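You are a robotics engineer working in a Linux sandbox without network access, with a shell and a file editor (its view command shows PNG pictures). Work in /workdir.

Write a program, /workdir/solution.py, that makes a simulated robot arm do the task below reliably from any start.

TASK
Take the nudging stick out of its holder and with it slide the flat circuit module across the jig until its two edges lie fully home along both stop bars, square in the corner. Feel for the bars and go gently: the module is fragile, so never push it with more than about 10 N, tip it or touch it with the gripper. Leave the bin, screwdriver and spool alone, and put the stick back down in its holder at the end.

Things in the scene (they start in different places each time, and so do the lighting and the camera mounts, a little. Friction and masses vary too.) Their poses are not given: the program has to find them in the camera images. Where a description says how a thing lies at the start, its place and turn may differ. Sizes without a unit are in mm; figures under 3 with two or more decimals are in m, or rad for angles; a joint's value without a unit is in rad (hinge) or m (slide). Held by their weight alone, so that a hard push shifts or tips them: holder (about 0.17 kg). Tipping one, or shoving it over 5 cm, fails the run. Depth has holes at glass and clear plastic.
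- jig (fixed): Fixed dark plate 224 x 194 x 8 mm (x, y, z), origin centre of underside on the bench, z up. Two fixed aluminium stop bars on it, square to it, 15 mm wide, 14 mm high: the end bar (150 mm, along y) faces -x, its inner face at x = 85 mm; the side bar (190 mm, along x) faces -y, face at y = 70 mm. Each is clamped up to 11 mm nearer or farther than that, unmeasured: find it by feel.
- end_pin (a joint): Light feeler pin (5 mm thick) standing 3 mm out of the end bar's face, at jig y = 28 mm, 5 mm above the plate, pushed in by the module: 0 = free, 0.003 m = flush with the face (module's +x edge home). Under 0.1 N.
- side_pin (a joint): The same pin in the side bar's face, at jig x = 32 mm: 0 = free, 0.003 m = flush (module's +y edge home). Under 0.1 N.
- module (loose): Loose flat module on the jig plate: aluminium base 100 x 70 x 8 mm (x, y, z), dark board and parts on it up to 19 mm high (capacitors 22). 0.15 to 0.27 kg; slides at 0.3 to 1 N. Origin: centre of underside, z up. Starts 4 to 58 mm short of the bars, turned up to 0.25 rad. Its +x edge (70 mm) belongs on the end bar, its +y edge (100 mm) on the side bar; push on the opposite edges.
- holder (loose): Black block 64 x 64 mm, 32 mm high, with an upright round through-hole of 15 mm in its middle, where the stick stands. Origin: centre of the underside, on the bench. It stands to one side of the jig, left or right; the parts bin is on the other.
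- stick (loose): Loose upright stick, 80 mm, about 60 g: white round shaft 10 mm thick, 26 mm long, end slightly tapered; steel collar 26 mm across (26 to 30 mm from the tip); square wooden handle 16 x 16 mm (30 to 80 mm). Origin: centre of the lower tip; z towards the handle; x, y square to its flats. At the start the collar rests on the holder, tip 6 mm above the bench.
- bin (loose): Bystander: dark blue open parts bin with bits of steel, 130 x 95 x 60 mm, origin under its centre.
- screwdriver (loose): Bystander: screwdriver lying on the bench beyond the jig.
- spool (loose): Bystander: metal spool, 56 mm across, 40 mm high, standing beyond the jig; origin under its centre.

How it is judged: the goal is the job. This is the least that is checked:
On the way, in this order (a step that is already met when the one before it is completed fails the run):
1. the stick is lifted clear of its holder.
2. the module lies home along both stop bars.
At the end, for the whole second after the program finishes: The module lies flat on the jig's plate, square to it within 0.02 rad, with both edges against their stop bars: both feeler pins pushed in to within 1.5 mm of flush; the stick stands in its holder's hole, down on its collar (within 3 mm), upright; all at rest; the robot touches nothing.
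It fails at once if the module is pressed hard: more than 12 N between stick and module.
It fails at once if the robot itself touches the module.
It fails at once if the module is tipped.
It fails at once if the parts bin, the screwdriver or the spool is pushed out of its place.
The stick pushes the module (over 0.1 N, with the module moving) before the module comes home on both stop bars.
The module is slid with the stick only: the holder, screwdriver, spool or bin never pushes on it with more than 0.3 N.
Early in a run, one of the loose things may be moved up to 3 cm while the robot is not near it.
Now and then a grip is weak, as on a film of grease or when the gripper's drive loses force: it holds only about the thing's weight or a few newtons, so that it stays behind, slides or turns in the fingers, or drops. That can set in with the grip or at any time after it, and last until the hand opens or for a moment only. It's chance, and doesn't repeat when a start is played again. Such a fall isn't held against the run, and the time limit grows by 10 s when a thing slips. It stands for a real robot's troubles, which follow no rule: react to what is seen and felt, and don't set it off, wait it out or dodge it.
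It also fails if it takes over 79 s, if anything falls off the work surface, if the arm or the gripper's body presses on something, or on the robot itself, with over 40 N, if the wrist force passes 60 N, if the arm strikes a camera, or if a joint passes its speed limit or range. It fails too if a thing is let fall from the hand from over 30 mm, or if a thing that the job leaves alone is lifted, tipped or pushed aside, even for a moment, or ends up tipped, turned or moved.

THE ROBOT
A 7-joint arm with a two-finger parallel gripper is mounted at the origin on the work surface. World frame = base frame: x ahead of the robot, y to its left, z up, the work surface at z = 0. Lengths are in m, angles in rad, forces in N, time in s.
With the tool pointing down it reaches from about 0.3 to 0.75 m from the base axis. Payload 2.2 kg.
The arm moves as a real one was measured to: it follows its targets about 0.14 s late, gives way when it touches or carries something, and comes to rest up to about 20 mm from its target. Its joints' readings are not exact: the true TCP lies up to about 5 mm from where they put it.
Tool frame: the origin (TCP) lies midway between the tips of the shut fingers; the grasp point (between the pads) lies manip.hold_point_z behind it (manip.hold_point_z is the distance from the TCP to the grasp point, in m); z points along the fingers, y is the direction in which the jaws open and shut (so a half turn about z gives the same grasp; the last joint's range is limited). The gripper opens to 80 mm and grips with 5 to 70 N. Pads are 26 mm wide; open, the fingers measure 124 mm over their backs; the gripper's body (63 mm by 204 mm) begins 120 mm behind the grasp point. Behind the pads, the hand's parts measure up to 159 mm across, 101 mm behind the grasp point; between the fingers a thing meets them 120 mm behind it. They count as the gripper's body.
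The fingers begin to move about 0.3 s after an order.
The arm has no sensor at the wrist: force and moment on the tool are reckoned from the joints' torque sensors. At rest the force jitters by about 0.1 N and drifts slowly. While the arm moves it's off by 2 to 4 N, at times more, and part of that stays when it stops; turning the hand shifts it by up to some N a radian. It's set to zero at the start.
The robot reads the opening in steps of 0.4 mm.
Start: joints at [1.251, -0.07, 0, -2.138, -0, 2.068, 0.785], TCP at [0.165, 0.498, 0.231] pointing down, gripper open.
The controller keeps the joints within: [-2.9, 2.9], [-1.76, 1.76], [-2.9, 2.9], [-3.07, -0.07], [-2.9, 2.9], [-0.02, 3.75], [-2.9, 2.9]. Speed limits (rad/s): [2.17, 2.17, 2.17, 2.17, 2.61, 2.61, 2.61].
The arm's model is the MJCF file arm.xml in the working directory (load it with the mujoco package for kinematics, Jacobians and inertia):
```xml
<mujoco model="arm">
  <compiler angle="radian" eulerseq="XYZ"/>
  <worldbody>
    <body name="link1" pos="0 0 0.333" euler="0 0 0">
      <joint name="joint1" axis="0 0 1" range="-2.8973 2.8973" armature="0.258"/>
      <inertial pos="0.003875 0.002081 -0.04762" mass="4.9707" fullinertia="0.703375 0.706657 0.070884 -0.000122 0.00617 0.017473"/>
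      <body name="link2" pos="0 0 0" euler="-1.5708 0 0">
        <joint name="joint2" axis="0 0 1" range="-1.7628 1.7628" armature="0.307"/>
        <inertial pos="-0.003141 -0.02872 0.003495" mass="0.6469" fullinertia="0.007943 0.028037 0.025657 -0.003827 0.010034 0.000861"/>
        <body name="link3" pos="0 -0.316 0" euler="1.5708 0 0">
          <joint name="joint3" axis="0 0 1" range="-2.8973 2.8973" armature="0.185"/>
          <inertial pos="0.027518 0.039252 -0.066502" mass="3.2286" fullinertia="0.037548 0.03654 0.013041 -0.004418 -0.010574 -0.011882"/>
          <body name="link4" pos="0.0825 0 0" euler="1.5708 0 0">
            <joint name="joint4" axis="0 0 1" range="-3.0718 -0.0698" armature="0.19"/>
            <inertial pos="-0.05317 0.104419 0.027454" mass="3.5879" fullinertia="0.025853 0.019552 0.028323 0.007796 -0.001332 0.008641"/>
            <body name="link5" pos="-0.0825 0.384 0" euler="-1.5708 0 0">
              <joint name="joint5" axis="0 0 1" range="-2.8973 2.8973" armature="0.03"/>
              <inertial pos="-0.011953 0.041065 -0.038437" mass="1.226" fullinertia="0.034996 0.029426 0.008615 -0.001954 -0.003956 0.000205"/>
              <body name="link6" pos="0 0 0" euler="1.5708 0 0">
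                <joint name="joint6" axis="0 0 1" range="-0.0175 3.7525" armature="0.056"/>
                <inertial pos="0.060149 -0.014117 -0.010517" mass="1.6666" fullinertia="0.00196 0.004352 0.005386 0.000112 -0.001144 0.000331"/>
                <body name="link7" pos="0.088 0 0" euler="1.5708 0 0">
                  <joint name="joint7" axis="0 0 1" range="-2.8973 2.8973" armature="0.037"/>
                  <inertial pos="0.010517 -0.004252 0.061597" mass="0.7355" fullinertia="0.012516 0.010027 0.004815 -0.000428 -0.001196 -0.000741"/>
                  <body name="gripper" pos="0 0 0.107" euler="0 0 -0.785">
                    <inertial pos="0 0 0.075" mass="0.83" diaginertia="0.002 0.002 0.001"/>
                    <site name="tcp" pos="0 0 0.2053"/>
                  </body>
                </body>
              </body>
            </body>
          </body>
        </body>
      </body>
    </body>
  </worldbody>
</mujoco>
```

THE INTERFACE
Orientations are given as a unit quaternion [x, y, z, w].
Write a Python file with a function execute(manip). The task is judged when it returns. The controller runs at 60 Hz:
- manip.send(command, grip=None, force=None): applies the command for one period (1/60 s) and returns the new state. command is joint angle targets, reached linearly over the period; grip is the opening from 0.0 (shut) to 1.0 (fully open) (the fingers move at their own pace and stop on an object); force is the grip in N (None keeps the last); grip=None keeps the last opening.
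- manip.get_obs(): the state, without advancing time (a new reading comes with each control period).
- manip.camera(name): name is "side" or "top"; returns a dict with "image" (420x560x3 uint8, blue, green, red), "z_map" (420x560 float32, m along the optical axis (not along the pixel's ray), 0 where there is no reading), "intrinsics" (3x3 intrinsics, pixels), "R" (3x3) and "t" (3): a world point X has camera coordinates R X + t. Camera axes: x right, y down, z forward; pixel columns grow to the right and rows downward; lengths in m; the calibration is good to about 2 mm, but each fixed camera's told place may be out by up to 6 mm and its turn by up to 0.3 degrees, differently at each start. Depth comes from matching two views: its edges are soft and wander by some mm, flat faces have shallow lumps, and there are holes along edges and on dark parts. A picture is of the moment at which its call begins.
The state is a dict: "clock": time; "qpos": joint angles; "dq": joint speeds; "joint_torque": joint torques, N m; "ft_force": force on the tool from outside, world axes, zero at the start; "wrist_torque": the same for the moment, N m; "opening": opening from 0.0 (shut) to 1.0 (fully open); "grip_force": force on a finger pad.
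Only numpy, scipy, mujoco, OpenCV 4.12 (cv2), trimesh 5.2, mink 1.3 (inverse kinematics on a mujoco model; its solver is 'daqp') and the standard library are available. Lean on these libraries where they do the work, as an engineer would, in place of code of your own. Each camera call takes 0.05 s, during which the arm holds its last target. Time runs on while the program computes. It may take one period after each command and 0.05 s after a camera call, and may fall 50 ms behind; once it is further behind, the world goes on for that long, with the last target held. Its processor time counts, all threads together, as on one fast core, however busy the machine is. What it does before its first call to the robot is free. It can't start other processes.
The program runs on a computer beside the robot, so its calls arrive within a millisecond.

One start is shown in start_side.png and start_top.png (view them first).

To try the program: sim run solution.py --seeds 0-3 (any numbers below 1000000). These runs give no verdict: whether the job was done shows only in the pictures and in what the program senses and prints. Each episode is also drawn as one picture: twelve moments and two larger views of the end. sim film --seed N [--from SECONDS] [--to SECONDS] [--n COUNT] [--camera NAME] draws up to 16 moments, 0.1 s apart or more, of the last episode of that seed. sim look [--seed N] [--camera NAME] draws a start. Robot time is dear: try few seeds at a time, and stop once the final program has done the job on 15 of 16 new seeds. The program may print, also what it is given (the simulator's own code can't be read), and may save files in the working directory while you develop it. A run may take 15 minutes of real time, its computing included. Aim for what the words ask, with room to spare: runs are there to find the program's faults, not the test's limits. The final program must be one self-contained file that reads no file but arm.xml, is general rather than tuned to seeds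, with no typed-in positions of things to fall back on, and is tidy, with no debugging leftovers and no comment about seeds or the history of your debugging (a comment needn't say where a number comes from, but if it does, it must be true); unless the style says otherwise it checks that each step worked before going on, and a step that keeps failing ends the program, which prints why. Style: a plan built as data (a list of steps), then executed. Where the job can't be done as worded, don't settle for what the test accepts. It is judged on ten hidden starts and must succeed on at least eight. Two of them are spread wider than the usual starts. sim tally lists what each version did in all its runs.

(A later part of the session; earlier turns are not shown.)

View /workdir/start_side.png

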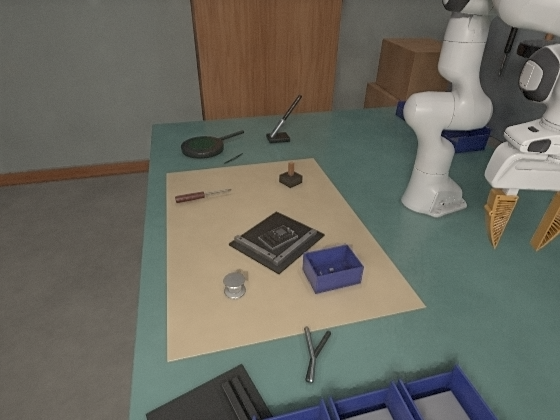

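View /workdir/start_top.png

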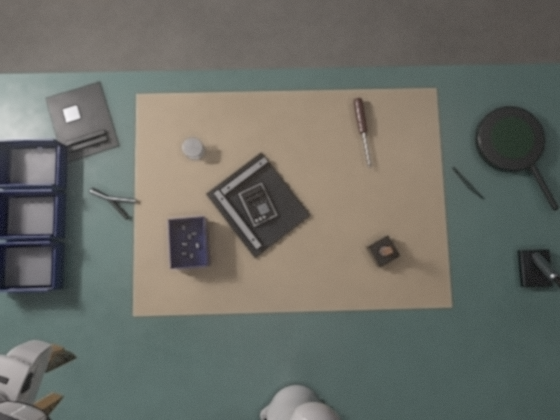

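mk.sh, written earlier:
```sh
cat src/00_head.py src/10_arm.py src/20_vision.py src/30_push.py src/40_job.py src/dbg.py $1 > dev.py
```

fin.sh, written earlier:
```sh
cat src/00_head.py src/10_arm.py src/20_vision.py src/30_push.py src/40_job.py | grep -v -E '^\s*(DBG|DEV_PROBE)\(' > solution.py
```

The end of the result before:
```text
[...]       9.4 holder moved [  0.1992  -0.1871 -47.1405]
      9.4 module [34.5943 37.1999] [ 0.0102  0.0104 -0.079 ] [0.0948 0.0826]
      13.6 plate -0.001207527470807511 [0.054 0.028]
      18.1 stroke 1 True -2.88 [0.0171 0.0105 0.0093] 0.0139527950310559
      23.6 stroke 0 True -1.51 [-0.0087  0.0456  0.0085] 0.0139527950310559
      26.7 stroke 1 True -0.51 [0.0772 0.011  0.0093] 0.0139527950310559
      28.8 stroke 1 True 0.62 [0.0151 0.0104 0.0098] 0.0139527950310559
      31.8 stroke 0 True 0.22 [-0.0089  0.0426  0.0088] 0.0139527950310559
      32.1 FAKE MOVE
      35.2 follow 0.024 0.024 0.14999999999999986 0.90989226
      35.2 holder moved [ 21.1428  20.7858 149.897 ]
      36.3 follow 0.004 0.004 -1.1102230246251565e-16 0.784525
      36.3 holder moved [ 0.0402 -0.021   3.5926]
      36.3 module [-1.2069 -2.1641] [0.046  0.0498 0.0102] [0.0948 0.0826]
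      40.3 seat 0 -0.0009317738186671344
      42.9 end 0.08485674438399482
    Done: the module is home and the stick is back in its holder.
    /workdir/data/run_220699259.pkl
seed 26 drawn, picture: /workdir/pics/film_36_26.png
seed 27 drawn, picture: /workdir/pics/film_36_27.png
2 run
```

```bash
cd /workdir && cat lg.py; cat gp.py; cat > a30.py <<'EOF'
import pickle,numpy as np,mujoco,sys
exec(open('solution.py').read())
L,n=pickle.load(open('data/run_220701226.pkl','rb'))
m=mujoco.MjModel.from_xml_path('arm.xml');d=mujoco.MjData(m)
J=Frame.flat(.6017,-.0709,.33124)
np.set_printoptions(precision=2,suppress=True,linewidth=200)
for i,o in enumerate(L):
    if 26.8<o['clock']<30.1 and i%4==0:
        d.qpos[:]=o['qpos'];mujoco.mj_kinematics(m,d);t=d.site('tcp')
        tip=t.xpos+o['shift']+t.xmat.reshape(3,3)@[0,0,.036]
        print('%.2f'%o['clock'],J.inverse()(tip)*1e3,J.inverse()(o['ref']+o['shift'])[:2]*1e3,J.rot.T@o['ft_force'])
EOF
python a30.py
```

View /workdir/pics/film_36_26.png

```text
import pickle,numpy as np,sys,cv2
from ex1 import fk
from plot import plot
log,pics=pickle.load(open(sys.argv[1],'rb'))
A={k:np.array([l[k] for l in log]) for k in log[0]}
if len(sys.argv)>3:
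    s=(A['clock']>float(sys.argv[3]))&(A['clock']<float(sys.argv[4]));A={k:v[s] for k,v in A.items()}
t=A['clock'];P=np.array([fk(q)[0] for q in A['qpos']]);e=(P-np.vstack([A['ref'][:2],A['ref'][:-2]]))*1e3
plot(t,[('p-p0',P-P[0]),('z',np.minimum(P[:,2],.12)),('err',np.clip(e,-8,8)),('F',A['ft_force']),('gap',np.minimum(A['opening']*80,22)),('gf',A['grip_force'])],sys.argv[2],H=190)
import pickle,sys,numpy as np
for f in sys.argv[1:]:
    log,_=pickle.load(open(f,'rb'));print(f);last=None
    for a,b in zip(log,log[1:]):
        if a['opening']*80<17 and b['opening']*80<17 and (abs(a['opening']-b['opening'])>1e-3 or abs(a['grip_force']-b['grip_force'])>.3):
            print('  %.2f gap %.2f gf %.1f z %.4f'%(b['clock'],b['opening']*80,b['grip_force'],b['ref'][2]),end=';')
    print()
26.85 [ 78.34 -15.27  12.35] [ 77.73 -13.89] [ 1.06 -1.27 -0.67]
26.92 [ 78.37 -13.57  12.53] [ 77.73 -12.19] [ 0.66 -1.28 -0.69]
26.98 [ 78.34 -12.18  12.89] [ 77.73 -11.29] [-0.57 -0.48 -1.07]
27.05 [ 78.34 -11.49  13.25] [ 77.73 -10.63] [-0.59 -1.15 -1.59]
27.12 [ 78.27 -10.87  13.45] [77.73 -9.96] [-0.05 -1.26 -1.88]
27.18 [ 78.15 -10.12  13.45] [77.73 -9.29] [-0.23 -1.37 -1.36]
27.25 [78.1  -9.34 13.36] [77.73 -8.63] [ 0.03 -1.33 -1.28]
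27.32 [78.21 -8.84 13.35] [77.73 -7.96] [ 0.21 -1.52 -1.24]
27.38 [78.16 -8.75 13.37] [77.73 -7.29] [ 0.33 -2.02 -1.56]
27.45 [78.12 -8.65 13.37] [77.73 -6.63] [ 0.36 -1.99 -1.69]
27.52 [78.11 -8.43 13.39] [77.73 -5.96] [ 0.24 -2.77 -1.83]
27.58 [78.07 -8.22 13.4 ] [77.73 -5.29] [ 0.46 -3.04 -1.8 ]
27.65 [78.07 -8.08 13.4 ] [77.73 -4.63] [ 0.67 -3.66 -1.77]
27.72 [78.   -7.88 13.42] [77.73 -3.96] [ 0.44 -4.38 -1.93]
27.78 [78.04 -7.72 13.42] [77.73 -3.29] [ 0.32 -4.92 -1.7 ]
27.85 [78.   -7.53 13.44] [77.74 -2.82] [ 0.35 -5.86 -2.29]
27.92 [77.77 -8.06 13.45] [77.77 -5.31] [ 0.5  -1.91 -1.99]
27.98 [ 77.69 -10.44  13.51] [ 77.8  -12.14] [-0.19  1.55 -0.93]
28.05 [ 77.56 -15.17  13.7 ] [ 77.77 -18.99] [ 0.05  0.42 -1.09]
28.12 [ 77.65 -19.25  13.98] [ 77.74 -21.5 ] [ 0.6  -1.13 -0.74]
28.18 [ 77.45 -19.96  14.04] [ 77.29 -21.54] [ 0.62  0.02 -0.82]
28.25 [ 75.89 -20.3   13.77] [ 73.16 -21.69] [ 3.15  0.89 -0.2 ]
28.32 [ 68.93 -21.35  13.1 ] [ 63.67 -21.94] [ 3.51  1.07 -1.96]
28.38 [ 56.56 -22.62  12.56] [ 50.24 -22.12] [ 2.08  1.   -1.33]
28.45 [ 41.63 -23.29  12.66] [ 35.98 -22.07] [ 1.46  0.59 -1.78]
28.52 [ 28.42 -23.12  13.36] [ 24.3  -21.84] [-0.37  1.27 -0.78]
28.58 [ 19.92 -22.28  14.01] [ 17.57 -21.64] [-0.49  1.09 -0.22]
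28.65 [ 16.95 -21.34  14.08] [ 15.75 -21.58] [ 0.98  0.66 -0.27]
28.72 [ 17.02 -20.8   13.81] [ 15.73 -21.58] [ 1.37  0.24 -0.77]
28.78 [ 16.64 -20.89  13.44] [ 15.73 -21.54] [ 1.64  0.21 -0.52]
28.85 [ 16.01 -21.04  12.96] [ 15.73 -21.08] [ 1.34 -0.47 -1.02]
28.92 [ 15.69 -20.66  12.76] [ 15.73 -20.08] [ 1.65 -0.35 -1.06]
28.98 [ 15.56 -19.83  12.9 ] [ 15.73 -18.54] [ 0.85 -0.94 -0.68]
29.05 [ 15.56 -18.26  13.19] [ 15.73 -16.68] [ 1.64 -0.85 -1.92]
29.12 [ 15.62 -16.23  13.41] [ 15.73 -14.81] [ 0.85 -0.73 -1.95]
29.18 [ 15.71 -14.12  13.48] [ 15.73 -12.94] [ 0.4  -0.91 -2.05]
29.25 [ 15.75 -12.22  13.41] [ 15.73 -11.63] [-0.19 -1.2  -1.68]
29.32 [ 15.68 -11.27  13.29] [ 15.73 -10.94] [-0.01 -0.27 -1.53]
29.38 [ 15.61 -10.93  13.19] [ 15.73 -10.28] [-0.73 -0.39 -1.19]
29.45 [ 15.61 -10.51  13.15] [15.73 -9.61] [-0.76 -0.28 -1.51]
29.52 [15.64 -9.84 13.19] [15.73 -8.94] [-0.52 -2.12 -2.28]
29.58 [15.76 -9.76 13.32] [15.73 -8.28] [-0.34 -2.99 -2.07]
29.65 [15.64 -9.65 13.4 ] [15.73 -7.61] [-0.24 -3.37 -2.11]
29.72 [15.75 -9.48 13.45] [15.73 -6.94] [-0.36 -3.69 -2.03]
29.78 [15.73 -9.26 13.45] [15.73 -6.28] [-0.37 -4.47 -2.21]
29.85 [15.7  -9.11 13.5 ] [15.73 -5.61] [-0.78 -4.89 -2.47]
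29.92 [15.63 -9.2  13.48] [15.75 -6.94] [-0.21 -3.27 -2.36]
29.98 [ 15.58 -10.98  13.57] [ 15.8  -12.52] [-0.48  0.91 -1.6 ]
30.05 [ 15.49 -15.46  13.72] [ 15.78 -19.39] [-0.54  2.02 -1.33]
```

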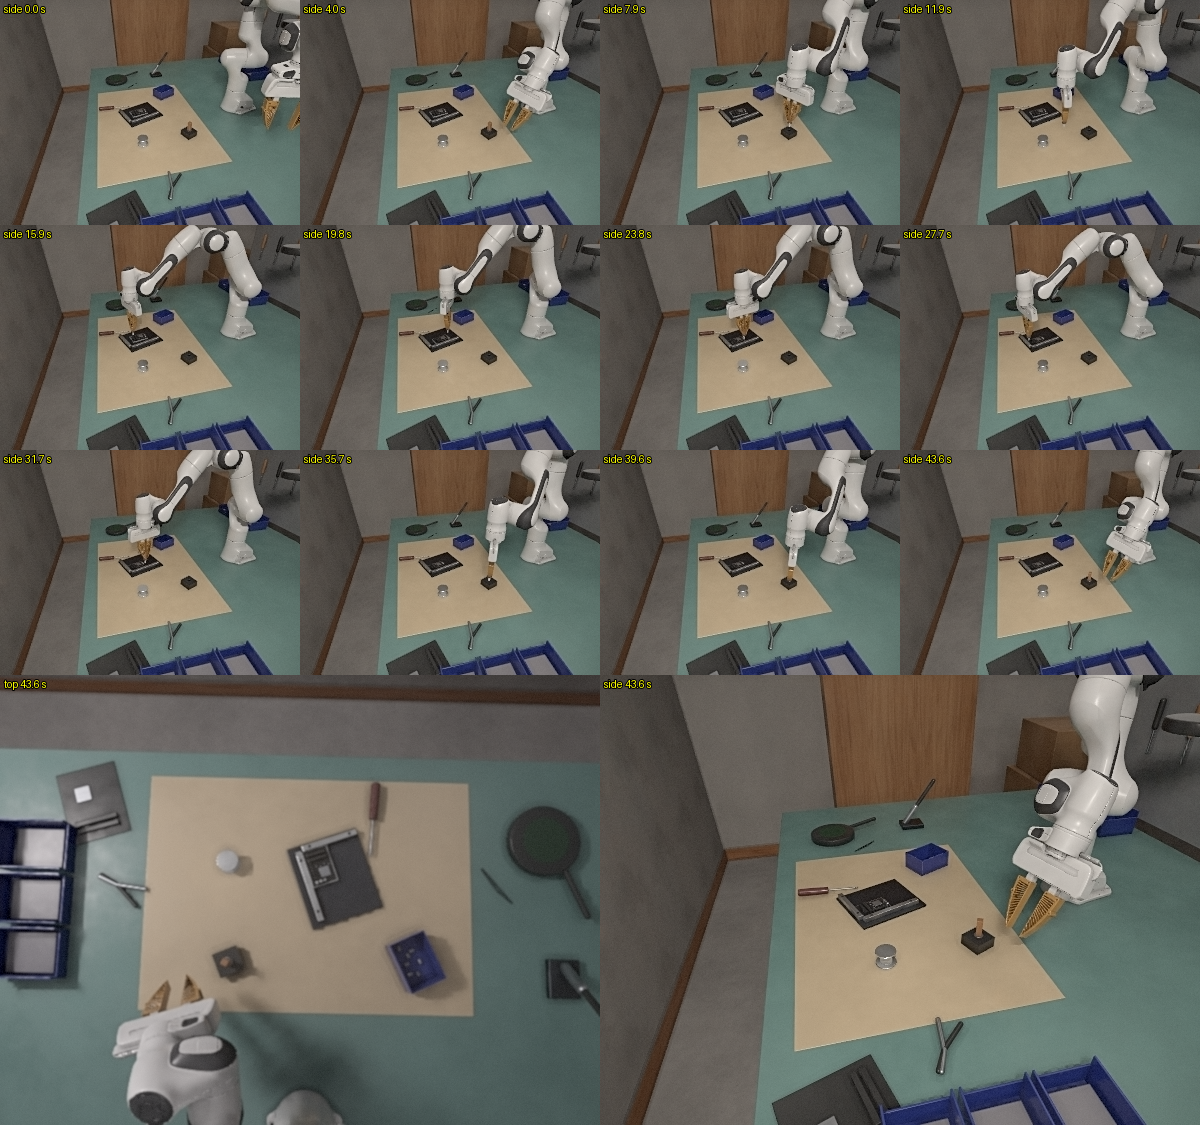

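```bash
cd /workdir && cat > src/probe2.py <<'EOF'
def DEV_PROBE(j,level,known):
    a=j.arm;jig=j.layout.jig;stop=known.faces-MODULE[:2]-.005;yaw=jig.yaw
    def touch(x,y0,name):
        a.move(j.hand_for(jig([x,y0,level]),yaw));a.wait(.2);a.feel(jig.rot[:,1],.025)
        p=jig.inverse()(j.stick().pos);DBG('TOUCH',name,p*1e3)
        a.move(j.hand_for(jig([x,y0,level]),yaw))
    x0=stop[0]-.016
    a.move(j.hand_for(jig([x0,stop[1]+.02,level]),yaw))
    touch(x0,stop[1]+.058,'bar near');touch(-.085,stop[1]+.058,'bar far')
    a.move(j.hand_for(jig([x0,stop[1]-.014,level]),yaw))
    touch(stop[0]+.015,stop[1]-.012,'module rear');touch(stop[0]+.093,stop[1]-.012,'module front')
EOF
sh mk.sh src/probe2.py && sim run dev.py --seeds 26 | grep -v -E "felt|bars|held|stick yaw|holder 1\.|match|follow"
```

```text
seed 26: ran (51.47 s, 1.68 s of it while the program computed)
  peaks (forces smoothed over 0.04 s; joint_speed as a share of its limit): {'wrist_N': 5.93, 'joint_speed': 0.84}
  printed:
      0.0 survey [0.38 0.2  0.4 ] [ 0.6017 -0.0709  0.    ] 0.33123603345536495 [0.0927 0.0655] [ 0.0134  0.0002 -0.1143]
      2.6 holder [0.3826 0.1996 0.3958] [0.0053 0.0001 0.0114] 0.08367940672422303
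      2.6 hand [-4.968  -3.1588  0.9292]
      6.0 gap 0.0139527950310559
      8.2 holder moved [-0.0728 -0.4085  9.8999]
      8.2 module [29.3011 30.4671] [ 0.0134  0.0001 -0.1144] [0.0927 0.0655]
      11.8 plate 0.001540029924814404 [0. 0.]
      14.9 stroke 1 True -0.18 [ 0.0274 -0.0093  0.0121] 0.0139527950310559
      20.7 stroke 0 True -4.94 [-0.0074  0.0262  0.0112] 0.0139527950310559
      24.0 stroke 1 True -1.05 [ 0.0787 -0.0082  0.0121] 0.0139527950310559
      26.1 stroke 1 True 1.15 [ 0.0167 -0.0094  0.0122] 0.0139527950310559
      29.2 stroke 0 True 0.2 [-0.0076  0.023   0.0116] 0.0139527950310559
      33.1 TOUCH bar near [-23.3526  59.5127  12.0745]
      35.3 TOUCH bar far [-84.9637  58.4109  12.0738]
      38.4 TOUCH module rear [ 7.6406 -9.5816 12.0911]
      41.1 TOUCH module front [85.6934 -8.2289 11.9986]
      43.3 holder moved [-0.0799 -0.429  10.155 ]
      43.3 module [-1.4128 -0.223 ] [0.0442 0.0307 0.0263] [0.0927 0.0655]
      47.5 seat 0 0.0009194835827556931
      49.8 end 0.08434397373859381
    Done: the module is home and the stick is back in its holder.
    /workdir/data/run_220791875.pkl
seed 26 drawn, picture: /workdir/pics/film_37_26.png
1 run
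```

```bash
cd /workdir && sh mk.sh src/drop.py && sim run dev.py --seeds 28-29 | grep -v -E "felt|bars|held|stick yaw|holder 1\.|match|follow|holder moved" | cut -c1-220
```

```text
seed 28: ran (67.45 s, 3.27 s of it while the program computed)
  peaks (forces smoothed over 0.04 s; joint_speed as a share of its limit): {'wrist_N': 6.27, 'joint_speed': 0.76}
  printed:
      0.0 survey [ 0.424 -0.356  1.1  ] [0.5947 0.1444 0.    ] -0.7450288115925103 [0.0738 0.0777] [ 0.0067 -0.0085 -0.0734]
      3.9 holder [ 0.4234 -0.3603  1.0759] [0.0001 0.0007 0.0199] 0.08447977941955043
      3.9 hand [-3.3446  1.3527 -0.5907]
      7.5 gap 0.0139527950310559
      9.2 module [17.1137 51.125 ] [ 0.0067 -0.0084 -0.0709] [0.0738 0.0777]
      10.1 FORCED DROP
    Trouble with 'slide the module home': the grip on the stick has weakened or shifted.
      10.4 WEAK 0.014310559006211181 18.678828006617493 [ 0.5018 -0.2354  0.043 ]
      11.0 landed 0.0018967282115174289 0.0 0.04686708074534161 0.0 [ 0.5379 -0.1604  0.0152]
      11.9 stood [-0.0007  0.      0.0353] 0.0003577639751552795 0.0
      13.6 fallen 154 [ 0.624  -0.1831  0.0118] [-0.9291  0.3697  0.    ] {1: (array([-0.0018, -0.0009,  0.0414]), np.float64(15.606764718521909)), -1: (array([-0.0042,  0.0008, -0.0158]), np.float64(9.90720035277116))} 
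      13.6 lying [ 0.5699 -0.1615  0.0193] [ 0.9126 -0.3799 -0.1513] [ 0.6146 -0.1801  0.0119] [-0.3166  0.1318 -0.9394] 0.036
      18.1 gap 0.012879503105590063
      26.1 seat 0 -0.0028600084864750346
      29.2 holder [ 0.4243 -0.3584  1.0779] [-0.0004 -0.0008  0.0175] 0.08508473347539303
      29.2 hand [0.4962 0.129  0.4013]
      32.8 gap 0.0139527950310559
      35.1 module [17.1066 51.1222] [ 0.0067 -0.0084 -0.0707] [0.0738 0.0777]
      38.9 plate -0.0012783082607698629 [0. 0.]
      43.2 stroke 1 True -2.42 [0.0099 0.0051 0.0086] 0.0139527950310559
      48.0 stroke 0 True -2.1 [-0.029   0.0382  0.0091] 0.0139527950310559
      51.0 stroke 1 True 0.3 [0.0567 0.0048 0.0089] 0.0139527950310559
      53.0 stroke 1 True 0.09 [-0.0051  0.0047  0.0089] 0.0139527950310559
      56.1 stroke 0 True 0.25 [-0.0293  0.0366  0.0091] 0.0139527950310559
      58.5 module [-0.2947 -1.0472] [0.0241 0.0437 0.006 ] [0.0738 0.0777]
      63.0 seat 0 -0.000981593380922522
      65.8 end 0.08594596548670785
    Done: the module is home and the stick is back in its holder.
    /workdir/data/run_220885843.pkl
seed 29: ran (52.8 s, 2.0 s of it while the program computed)
  peaks (forces smoothed over 0.04 s; joint_speed as a share of its limit): {'wrist_N': 6.33, 'joint_speed': 0.76}
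  printed:
      0.0 survey [ 0.508 -0.352  0.5  ] [0.6131 0.0107 0.    ] -0.3710187289632752 [0.0755 0.0654] [ 0.011   0.0062 -0.1613]
      4.0 holder [ 0.5071 -0.3527  0.4549] [-0.0045 -0.0045 -0.0322] 0.08327541484762357
      4.0 hand [1.139  0.8344 2.6504]
      7.8 gap 0.0139527950310559
      9.6 module [14.5717 24.2201] [ 0.011   0.0062 -0.1619] [0.0755 0.0654]
      10.3 FORCED DROP
    Trouble with 'slide the module home': the grip on the stick has weakened or shifted.
      10.7 WEAK 0.01466832298136646 18.783960193711664 [ 0.5782 -0.2259  0.0446]
      11.3 landed 0.0013136227069439066 0.0 0.04579378881987577 0.02597119977508555 [ 0.6075 -0.1598  0.0147]
      12.5 stood [-0.0001  0.      0.0441] 0.013595031055900621 39.99939261528198
      13.9 module [14.5757 24.2127] [ 0.011   0.0062 -0.1617] [0.0755 0.0654]
      17.1 plate 0.0013841721279296282 [0. 0.]
      20.5 stroke 1 True -2.09 [ 0.0388 -0.0075  0.0118] 0.013595031055900621
      25.2 stroke 0 True 1.09 [-0.0305  0.0262  0.0106] 0.0139527950310559
      28.4 stroke 1 True -0.99 [ 0.0551 -0.0065  0.0118] 0.0139527950310559
      30.6 stroke 1 True -0.7 [-0.0068 -0.0058  0.0119] 0.013595031055900621
      34.0 stroke 0 True -2.22 [-0.0283  0.0263  0.0111] 0.013595031055900621
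      37.2 stroke 1 True -0.3 [ 0.0576 -0.0055  0.0119] 0.013595031055900621
      39.3 stroke 1 True 0.24 [-0.0044 -0.0058  0.0119] 0.013595031055900621
      42.3 stroke 0 True 0.18 [-0.0285  0.0263  0.0114] 0.013595031055900621
      44.4 module [-0.8257 -0.6224] [0.0264 0.031  0.0121] [0.0755 0.0654]
      48.1 seat 0 0.001383882803538055
      51.1 end 0.08387063667439043
    Done: the module is home and the stick is back in its holder.
    /workdir/data/run_220868648.pkl
seed 28 drawn, picture: /workdir/pics/film_39_28.png
seed 29 drawn, picture: /workdir/pics/film_39_29.png
2 run
```

```bash
cd /workdir && sh fin.sh && grep -n -i -E "DBG|DEV_|seed [0-9]" solution.py; md5sum solution.py; sim run solution.py --seeds 100-103
```

```text
5f6e0e4696bc8181a159a79eb2955596  solution.py
seed 100: ran (39.7 s, 1.27 s of it while the program computed)
  peaks (forces smoothed over 0.04 s; joint_speed as a share of its limit): {'wrist_N': 5.3, 'joint_speed': 0.76}
  printed:
    Done: the module is home and the stick is back in its holder.
seed 101: ran (39.67 s, 1.17 s of it while the program computed)
  peaks (forces smoothed over 0.04 s; joint_speed as a share of its limit): {'wrist_N': 5.23, 'joint_speed': 0.76}
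  printed:
    Done: the module is home and the stick is back in its holder.
seed 102: ran (40.43 s, 1.07 s of it while the program computed)
  peaks (forces smoothed over 0.04 s; joint_speed as a share of its limit): {'wrist_N': 5.78, 'joint_speed': 0.76}
  printed:
    Done: the module is home and the stick is back in its holder.
seed 103: ran (40.0 s, 1.28 s of it while the program computed)
  peaks (forces smoothed over 0.04 s; joint_speed as a share of its limit): {'wrist_N': 4.86, 'joint_speed': 0.81}
  printed:
    Done: the module is home and the stick is back in its holder.
seed 100 drawn, picture: /workdir/pics/film_43_100.png
seed 101 drawn, picture: /workdir/pics/film_43_101.png
seed 102 drawn, picture: /workdir/pics/film_43_102.png
seed 103 drawn, picture: /workdir/pics/film_43_103.png
4 run
```

```bash
cd /workdir && sim run solution.py --seeds 104-107
```

View /workdir/pics/film_43_102.png

```text
seed 104: ran (37.95 s, 1.28 s of it while the program computed)
  peaks (forces smoothed over 0.04 s; joint_speed as a share of its limit): {'wrist_N': 5.09, 'joint_speed': 0.82}
  printed:
    Done: the module is home and the stick is back in its holder.
seed 105: ran (39.23 s, 1.28 s of it while the program computed)
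  peaks (forces smoothed over 0.04 s; joint_speed as a share of its limit): {'wrist_N': 6.03, 'joint_speed': 0.84}
  printed:
    Done: the module is home and the stick is back in its holder.
seed 106: ran (50.88 s, 1.39 s of it while the program computed)
  peaks (forces smoothed over 0.04 s; joint_speed as a share of its limit): {'wrist_N': 5.84, 'joint_speed': 0.84}
  printed:
    Done: the module is home and the stick is back in its holder.
seed 107: ran (45.14 s, 1.41 s of it while the program computed)
  peaks (forces smoothed over 0.04 s; joint_speed as a share of its limit): {'wrist_N': 5.74, 'joint_speed': 0.76}
  printed:
    Trouble with 'slide the module home': the stick did not find the plate beside the module.
    Done: the module is home and the stick is back in its holder.
seed 104 drawn, picture: /workdir/pics/film_47_104.png
seed 105 drawn, picture: /workdir/pics/film_47_105.png
seed 106 drawn, picture: /workdir/pics/film_47_106.png
seed 107 drawn, picture: /workdir/pics/film_47_107.png
4 run
```

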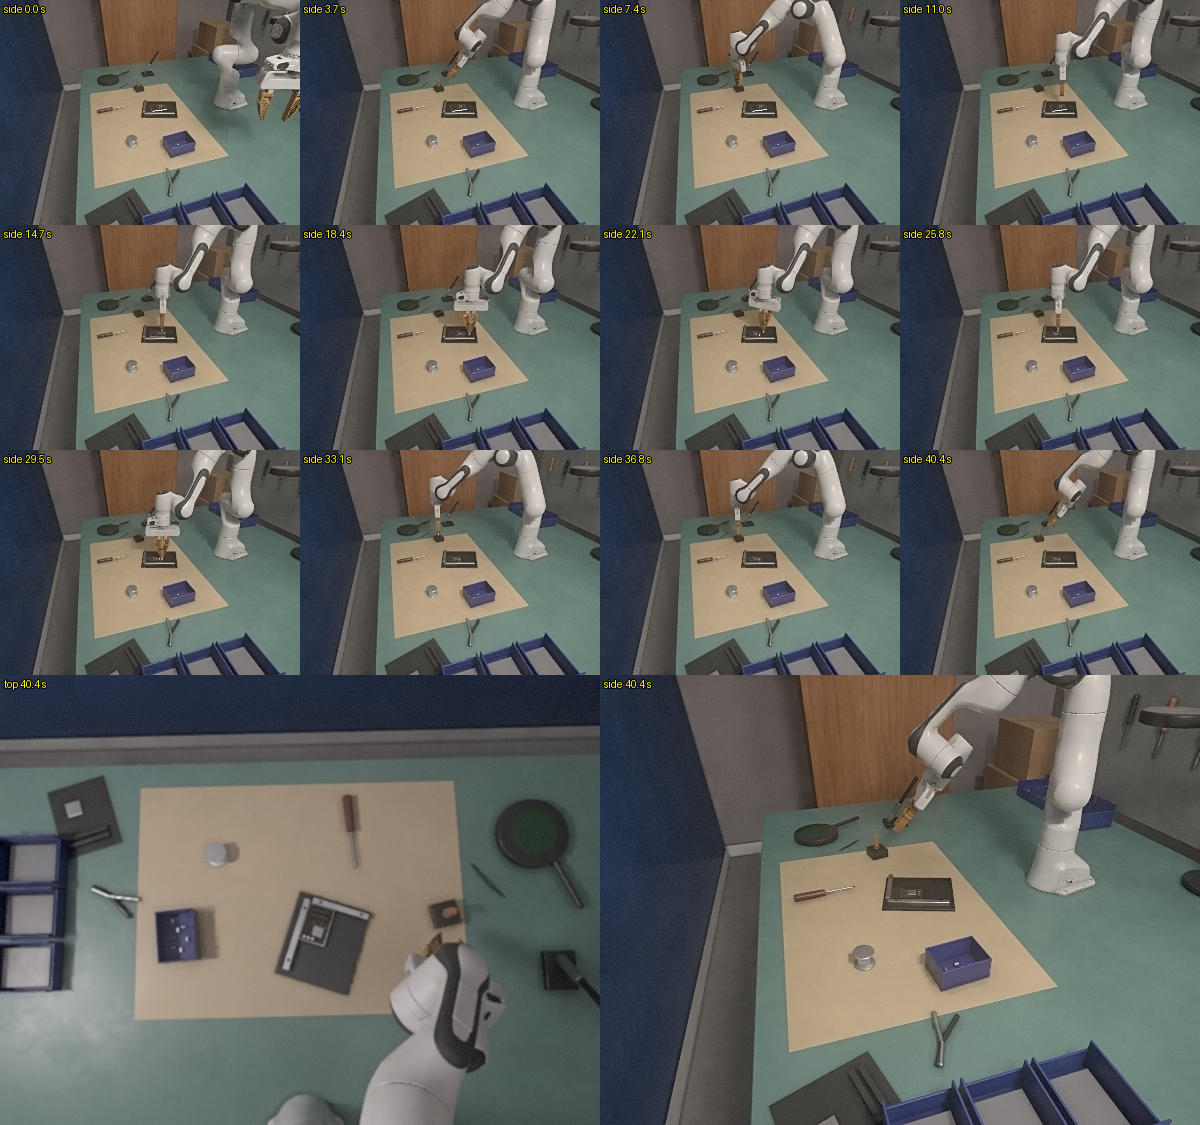

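```bash
cd /workdir && sim film --seed 107 --from 6 --to 21 --n 16; sh mk.sh && sim run dev.py --seeds 107 | grep -v -E "bars|stick yaw|holder 1\.|match|follow" | cut -c1-220
```

```text
picture: /workdir/pics/part_1_107.png
seed 107: ran (42.5 s, 1.7 s of it while the program computed)
  peaks (forces smoothed over 0.04 s; joint_speed as a share of its limit): {'wrist_N': 6.03, 'joint_speed': 0.76}
  printed:
      0.0 survey [ 0.456 -0.344  0.4  ] [ 0.5362 -0.0169  0.    ] 0.3787666476238361 [0.0848 0.0783] [-0.0114 -0.0078  0.2348]
      3.9 holder [ 0.4561 -0.3481  0.4351] [ 0.0045  0.0044 -0.0408] 0.08203417720436679
      3.9 hand [-3.7346  0.1647  1.2185]
      7.8 gap 0.0139527950310559
      8.7 held [ 0. -0.] [-1.0813  0.0105 -0.0227  0.     -1.3537 -0.209   1.192 ] [-0.0073  0.     35.9771]
      9.7 holder moved [ -0.5678  -0.186  -30.3849]
      9.7 held [ 0. -0.] [-1.3218 -0.1025 -0.0022  0.      0.4389 -0.4543  0.8168] [ 1.2173  0.     36.1024]
      9.7 module [45.8504 51.5284] [-0.0111 -0.0083  0.225 ] [0.0848 0.0783]
      13.0 felt 2.2 4.0 19.8 29.0
      13.0 plate -0.00021419896603853267 [0. 0.]
      17.3 felt 3.8 4.1 76.3 88.0
      17.3 stroke 1 True -2.0 [-0.0243  0.0053  0.0115] 0.0139527950310559
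      23.0 felt 4.7 4.0 71.7 84.4
      23.0 stroke 0 True -0.25 [-0.02    0.041   0.0093] 0.0139527950310559
      26.4 felt 3.6 4.1 19.7 32.3
      26.4 stroke 1 True -1.81 [0.0665 0.0071 0.0103] 0.0139527950310559
      28.4 felt 2.7 4.0 16.6 31.4
      28.4 stroke 1 True 0.44 [0.004  0.0066 0.0103] 0.0139527950310559
      31.7 felt 4.1 4.3 18.9 32.2
      31.7 stroke 0 True -0.31 [-0.0197  0.039   0.0097] 0.0139527950310559
      34.0 holder moved [ -0.5394  -0.14   -29.6448]
      34.0 held [ 0. -0.] [ 3.3965  0.7216  0.0587  0.     -0.012  -0.3784  0.9773] [ 0.6354  0.     35.2982]
      34.0 module [-0.437  -1.5587] [0.0352 0.0448 0.01  ] [0.0848 0.0783]
      37.9 felt 2.7 4.0 21.8 29.7
      37.9 seat 0 0.0006449540970745425
      40.9 end 0.08234361442355265
    Done: the module is home and the stick is back in its holder.
    /workdir/data/run_221067633.pkl
seed 107 drawn, picture: /workdir/pics/film_48_107.png
1 run
```

View /workdir/pics/part_1_107.png

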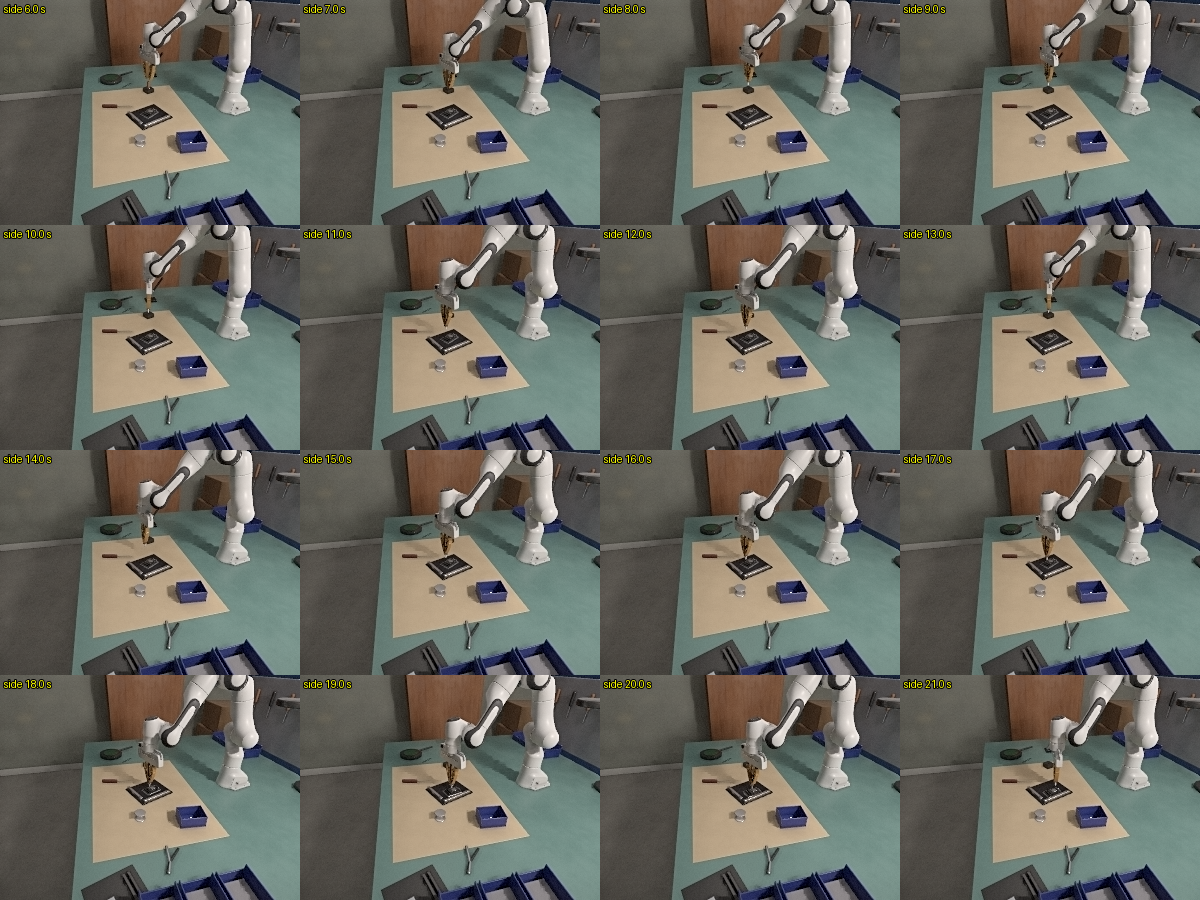

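```bash
cd /workdir && cat > a31.py <<'EOF'
import pickle,numpy as np,mujoco,sys
L,n=pickle.load(open('data/run_221067633.pkl','rb'))
m=mujoco.MjModel.from_xml_path('arm.xml');d=mujoco.MjData(m)
np.set_printoptions(precision=2,suppress=True,linewidth=200)
for i,o in enumerate(L):
    if 11.2<o['clock']<12.4 and i%2==0:
        d.qpos[:]=o['qpos'];mujoco.mj_kinematics(m,d);t=d.site('tcp')
        print('%.2f z %.1f ref %.1f lag %.2f'%(o['clock'],t.xpos[2]*1e3,o['ref'][2]*1e3,(t.xpos[2]-L[i-2]['ref'][2])*1e3),o['ft_force'])
EOF
python a31.py
```

```text
11.21 z 78.9 ref 78.9 lag -0.03 [ 0.49  1.41 -1.16]
11.24 z 78.9 ref 78.9 lag -0.02 [ 0.66  0.44 -1.36]
11.28 z 78.8 ref 78.2 lag -0.00 [ 0.54 -0.21 -1.55]
11.31 z 78.5 ref 76.3 lag 0.29 [ 0.57 -0.48  0.4 ]
11.34 z 77.1 ref 73.2 lag 0.76 [ 1.16 -0.    1.57]
11.38 z 74.2 ref 69.4 lag 1.02 [1.59 0.55 1.85]
11.41 z 70.3 ref 65.6 lag 0.89 [0.78 0.1  1.31]
11.44 z 66.0 ref 62.4 lag 0.46 [-0.12  0.58  0.37]
11.47 z 62.4 ref 60.6 lag -0.10 [ 0.29  0.5  -1.03]
11.51 z 60.1 ref 59.9 lag -0.50 [ 0.8  -0.26 -0.21]
11.54 z 59.3 ref 59.9 lag -0.62 [1.14 0.12 0.85]
11.57 z 59.4 ref 59.7 lag -0.43 [ 1.04 -0.15  2.55]
11.61 z 59.6 ref 59.4 lag -0.04 [1.23 0.07 2.02]
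11.64 z 59.7 ref 59.0 lag 0.29 [0.93 0.31 1.81]
11.68 z 59.6 ref 58.4 lag 0.60 [0.98 0.46 1.83]
11.71 z 59.3 ref 57.7 lag 0.89 [0.89 0.64 2.17]
11.74 z 58.8 ref 56.9 lag 1.11 [1.09 0.78 2.14]
11.78 z 58.1 ref 55.9 lag 1.22 [0.95 0.52 1.94]
11.81 z 57.1 ref 55.0 lag 1.22 [0.97 0.78 1.65]
11.84 z 56.1 ref 54.1 lag 1.10 [ 0.49 -0.39  0.86]
11.88 z 55.0 ref 53.1 lag 0.95 [0.3  0.32 1.23]
11.91 z 53.9 ref 52.2 lag 0.79 [ 0.54 -0.34  0.84]
11.94 z 52.8 ref 51.3 lag 0.63 [0.79 0.55 1.11]
11.97 z 51.8 ref 50.4 lag 0.50 [0.11 1.01 1.04]
12.01 z 50.8 ref 49.7 lag 0.41 [-0.31  1.05  0.42]
12.04 z 50.0 ref 49.3 lag 0.32 [-0.35  1.49  1.01]
12.07 z 49.6 ref 49.0 lag 0.31 [-0.3   1.    0.68]
12.11 z 49.4 ref 48.6 lag 0.41 [-0.28  0.77  1.2 ]
12.14 z 49.2 ref 48.3 lag 0.57 [-0.43  0.79  1.32]
12.18 z 49.0 ref 48.0 lag 0.72 [0.03 1.08 1.31]
12.21 z 48.7 ref 47.6 lag 0.80 [-0.02  1.05  0.93]
12.24 z 48.5 ref 47.3 lag 0.84 [-0.53  1.02  0.99]
12.28 z 48.1 ref 47.0 lag 0.81 [-0.37  0.85  0.84]
12.31 z 47.7 ref 46.6 lag 0.72 [-0.35  0.7   0.87]
12.34 z 47.2 ref 46.3 lag 0.61 [-0.57  1.17  1.22]
12.38 z 46.8 ref 46.0 lag 0.47 [-0.22  0.67  0.94]
```

```bash
cd /workdir && md5sum solution.py && sim run solution.py --seeds 108-111
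```

```text
5f6e0e4696bc8181a159a79eb2955596  solution.py
seed 108: ran (41.38 s, 1.49 s of it while the program computed)
  peaks (forces smoothed over 0.04 s; joint_speed as a share of its limit): {'wrist_N': 5.61, 'joint_speed': 0.81}
  printed:
    Done: the module is home and the stick is back in its holder.
seed 109: ran (42.13 s, 1.38 s of it while the program computed)
  peaks (forces smoothed over 0.04 s; joint_speed as a share of its limit): {'wrist_N': 5.48, 'joint_speed': 0.84}
  printed:
    Done: the module is home and the stick is back in its holder.
seed 110: ran (39.59 s, 1.29 s of it while the program computed)
  peaks (forces smoothed over 0.04 s; joint_speed as a share of its limit): {'wrist_N': 6.05, 'joint_speed': 0.82}
  printed:
    Done: the module is home and the stick is back in its holder.
seed 111: ran (41.17 s, 1.23 s of it while the program computed)
  peaks (forces smoothed over 0.04 s; joint_speed as a share of its limit): {'wrist_N': 5.87, 'joint_speed': 0.76}
  printed:
    Done: the module is home and the stick is back in its holder.
seed 108 drawn, picture: /workdir/pics/film_52_108.png
seed 109 drawn, picture: /workdir/pics/film_52_109.png
seed 110 drawn, picture: /workdir/pics/film_52_110.png
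seed 111 drawn, picture: /workdir/pics/film_52_111.png
4 run
```

```bash
cd /workdir && sim run solution.py --seeds 112-115; cat > mont.py <<'EOF'
import cv2,glob,numpy as np
T=[]
for s in range(100,116):
    f=sorted(glob.glob(f'pics/film_*_{s}.png'),key=lambda p:int(p.split('_')[1]))[0]
    im=cv2.imread(f)[675:,:600][70:370,100:500].copy()
    cv2.putText(im,str(s),(5,18),0,.6,(0,255,255),2);T.append(im)
cv2.imwrite('pics/ends.png',np.vstack([np.hstack(T[i:i+4]) for i in range(0,16,4)]))
EOF
python mont.py; sim tally | tail -15
```

```text
seed 112: ran (39.86 s, 1.44 s of it while the program computed)
  peaks (forces smoothed over 0.04 s; joint_speed as a share of its limit): {'wrist_N': 4.83, 'joint_speed': 0.84}
  printed:
    Done: the module is home and the stick is back in its holder.
seed 113: ran (47.88 s, 1.29 s of it while the program computed)
  peaks (forces smoothed over 0.04 s; joint_speed as a share of its limit): {'wrist_N': 5.76, 'joint_speed': 0.82}
  printed:
    Trouble with 'take the stick from its holder': the grip on the stick has weakened or shifted.
    Trouble with 'recover from a weak grip': the grip on the stick has weakened or shifted.
    Done: the module is home and the stick is back in its holder.
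seed 114: ran (48.49 s, 1.44 s of it while the program computed)
  peaks (forces smoothed over 0.04 s; joint_speed as a share of its limit): {'wrist_N': 5.62, 'joint_speed': 0.81}
  printed:
    Done: the module is home and the stick is back in its holder.
seed 115: ran (42.94 s, 1.31 s of it while the program computed)
  peaks (forces smoothed over 0.04 s; joint_speed as a share of its limit): {'wrist_N': 6.91, 'joint_speed': 0.76}
  printed:
    Trouble with 'take the stick from its holder': the grip on the stick has weakened or shifted.
    Done: the module is home and the stick is back in its holder.
seed 112 drawn, picture: /workdir/pics/film_56_112.png
seed 113 drawn, picture: /workdir/pics/film_56_113.png
seed 114 drawn, picture: /workdir/pics/film_56_114.png
seed 115 drawn, picture: /workdir/pics/film_56_115.png
4 run
versions 1-4: 10 runs
version 5, dev.py: 2 runs, on seeds 3,5; peak wrist force 5 N, highest fall 0 mm, largest shift of a thing to be left alone 0 mm
version 6, dev.py: 2 runs, on seeds 6-7; peak wrist force 20 N, highest fall 10 mm, largest shift of a thing to be left alone 0 mm
version 7, dev.py: 4 runs, on seeds 8-11; peak wrist force 6 N, highest fall 0 mm, largest shift of a thing to be left alone 0 mm
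version 8, dev.py: 2 runs, on seeds 12-13; peak wrist force 5 N, highest fall 16 mm, largest shift of a thing to be left alone 0 mm
version 9, dev.py: 2 runs, on seeds 13-14; peak wrist force 7 N, highest fall 9 mm, largest shift of a thing to be left alone 0 mm
version 10, dev.py: 8 runs, on seeds 15-22; peak wrist force 6 N, highest fall 0 mm, largest shift of a thing to be left alone 0 mm
version 11, dev.py: 4 runs, on seeds 15,23-25; peak wrist force 6 N, highest fall 0 mm, largest shift of a thing to be left alone 0 mm
version 12, dev.py: 2 runs, on seeds 26-27; peak wrist force 7 N, highest fall 0 mm, largest shift of a thing to be left alone 0 mm
version 13, dev.py: 1 runs, on seeds 26; peak wrist force 6 N, highest fall 0 mm, largest shift of a thing to be left alone 0 mm
version 14, dev.py: 2 runs, on seeds 28-29; peak wrist force 6 N, highest fall 22 mm, largest shift of a thing to be left alone 0 mm
version 15, solution.py as it stands: 16 runs, on seeds 100-115; peak wrist force 7 N, highest fall 0 mm, largest shift of a thing to be left alone 0 mm
version 16, dev.py: 1 runs, on seeds 107; peak wrist force 6 N, highest fall 0 mm, largest shift of a thing to be left alone 0 mm
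```

View /workdir/pics/ends.png

```bash
cd /workdir && sim film --seed 113 --from 5 --to 20 --n 16; sim tally | head -8; grep -n "#" solution.py | cut -c1-150; grep -n "open(\|from_xml" solution.py
```

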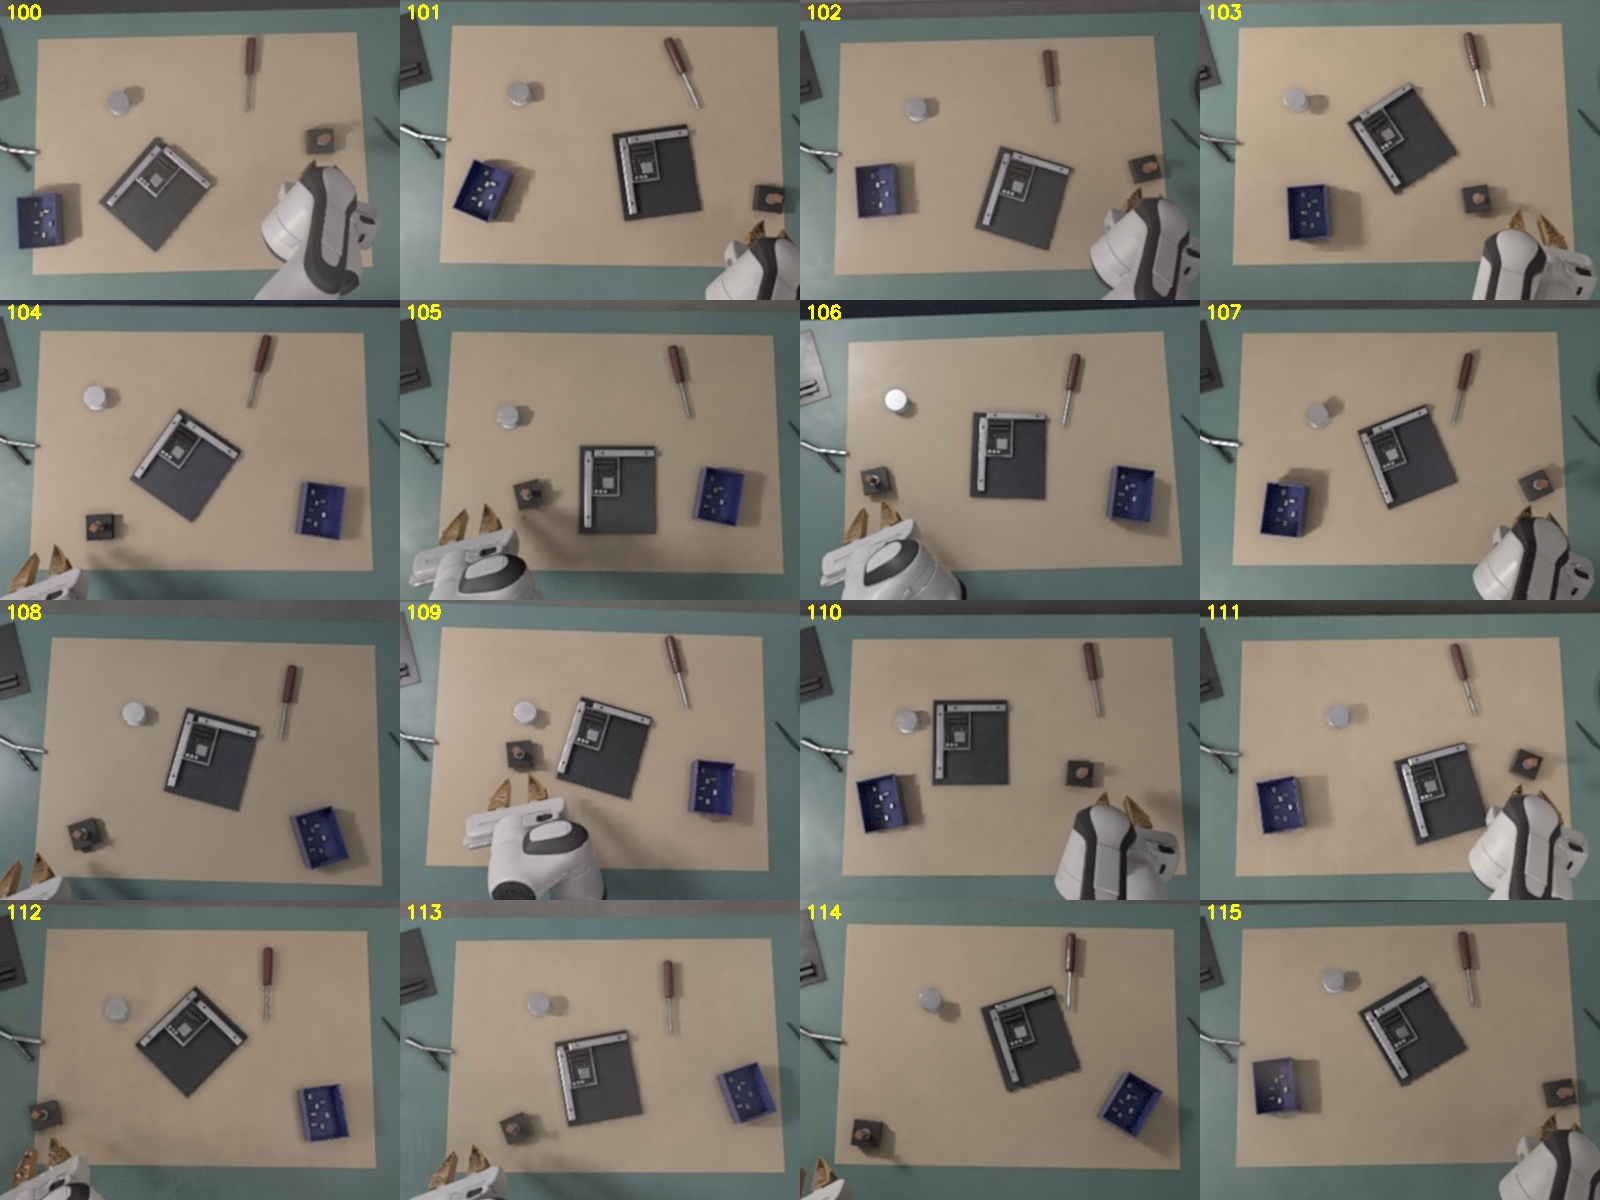

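```text
picture: /workdir/pics/part_2_113.png
versions 1-4: 10 runs
version 5, dev.py: 2 runs, on seeds 3,5; peak wrist force 5 N, highest fall 0 mm, largest shift of a thing to be left alone 0 mm
version 6, dev.py: 2 runs, on seeds 6-7; peak wrist force 20 N, highest fall 10 mm, largest shift of a thing to be left alone 0 mm
version 7, dev.py: 4 runs, on seeds 8-11; peak wrist force 6 N, highest fall 0 mm, largest shift of a thing to be left alone 0 mm
version 8, dev.py: 2 runs, on seeds 12-13; peak wrist force 5 N, highest fall 16 mm, largest shift of a thing to be left alone 0 mm
version 9, dev.py: 2 runs, on seeds 13-14; peak wrist force 7 N, highest fall 9 mm, largest shift of a thing to be left alone 0 mm
version 10, dev.py: 8 runs, on seeds 15-22; peak wrist force 6 N, highest fall 0 mm, largest shift of a thing to be left alone 0 mm
version 11, dev.py: 4 runs, on seeds 15,23-25; peak wrist force 6 N, highest fall 0 mm, largest shift of a thing to be left alone 0 mm
25:# The hand
29:FINGER_SECTIONS = np.array([  # distance behind the tip, half width, thickness
32:# The things
35:BAR_FACES = np.array([0.085, 0.070])  # nominal; here and below, index 0 is the end bar, 1 the side bar
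43:SHAFT_END, COLLAR_END, STICK_LENGTH = 0.026, 0.030, 0.080  # measured from the tip
46:# How the job is done
47:TCP_ON_STICK = 0.036  # from the stick's tip to the fingertips
48:CARRY_HEIGHT = 0.044  # of the stick's tip above the bench
49:SKIM_HEIGHT = 0.0025  # of the stick's tip above the plate while pushing
50:CLEARANCE = 0.014  # between stick and module when coming down or going round
53:LAST_NUDGE = 0.0015  # a push that moves the squared module less than this leaves it square
54:SEEN_GAP, SEEN_ANGLE = 0.006, 0.07  # beyond these the top camera can tell that the module is not home
65:# ---------------------------------------------------------------- geometry
126:# ---------------------------------------------------------------- the arm
142:    LAG = 2  # control periods by which the arm trails its reference
153:                       mink.VelocityLimit(model, {f"joint{i}": 0.4 for i in range(1, 8)})]  # rad per round of IK
157:        self.shift = np.zeros(3)  # where the cameras see the TCP, less where the joints put it
159:        self.held_gap = None  # the pads' gap on the stick, while the grip is being watched
346:# ---------------------------------------------------------------- cameras
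432:# ---------------------------------------------------------------- fitting solids to pictures
556:# ---------------------------------------------------------------- finding things
564:    portrait: np.ndarray = None  # the module as first seen, clear of the bars
766:BLUE_FIRST = (1, 0.5, 0.5)  # the orange fingers and the white shaft differ most from the bench in blue
867:# ---------------------------------------------------------------- planning the pushes
880:# The offset keeps the front corner on the side bar, the slant the rear one.
882:# Friction can wedge a module askew that is pushed mid-edge, but not one pushed near each end in turn.
885:# From this x on, the module meets the side pin head-on. Met from the side, the pin could snag it.
896:    module: np.ndarray  # the pose expected afterwards
897:    doubt: float  # how far out that may be, sideways
955:# ---------------------------------------------------------------- the job
957:SQUARE_HOLD = Frame(TCP_ON_STICK * UP, pointing_down(0))  # the stick in the hand's frame
959:HANDY_YAW = 0.3  # keeps the last joint in range and the hand the way round it was calibrated
969:        self.lost_at = self.vantages = None  # where the stick left the hand; bearings to look for it from
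973:    # ---- carrying the stick
1078:    # ---- the holder
1132:    # ---- steps
1177:        except StepFailed:  # the arm may be hiding it
1276:    # ---- when the grip weakens
1300:            # Until it has been looked at, take the stick to have slid down as far as it could.
1414:    job = Job(manip, mujoco.MjModel.from_xml_path("arm.xml"))
```

View /workdir/pics/part_2_113.png

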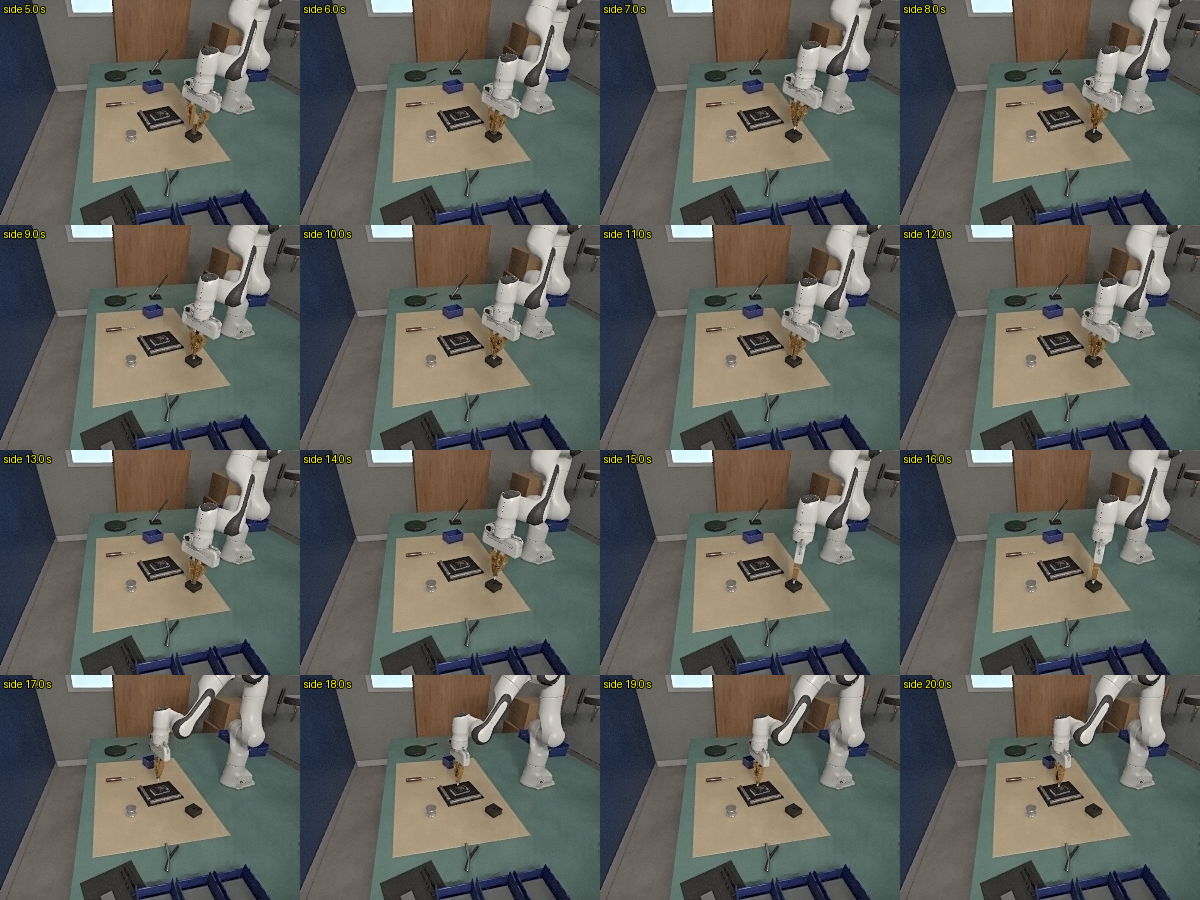

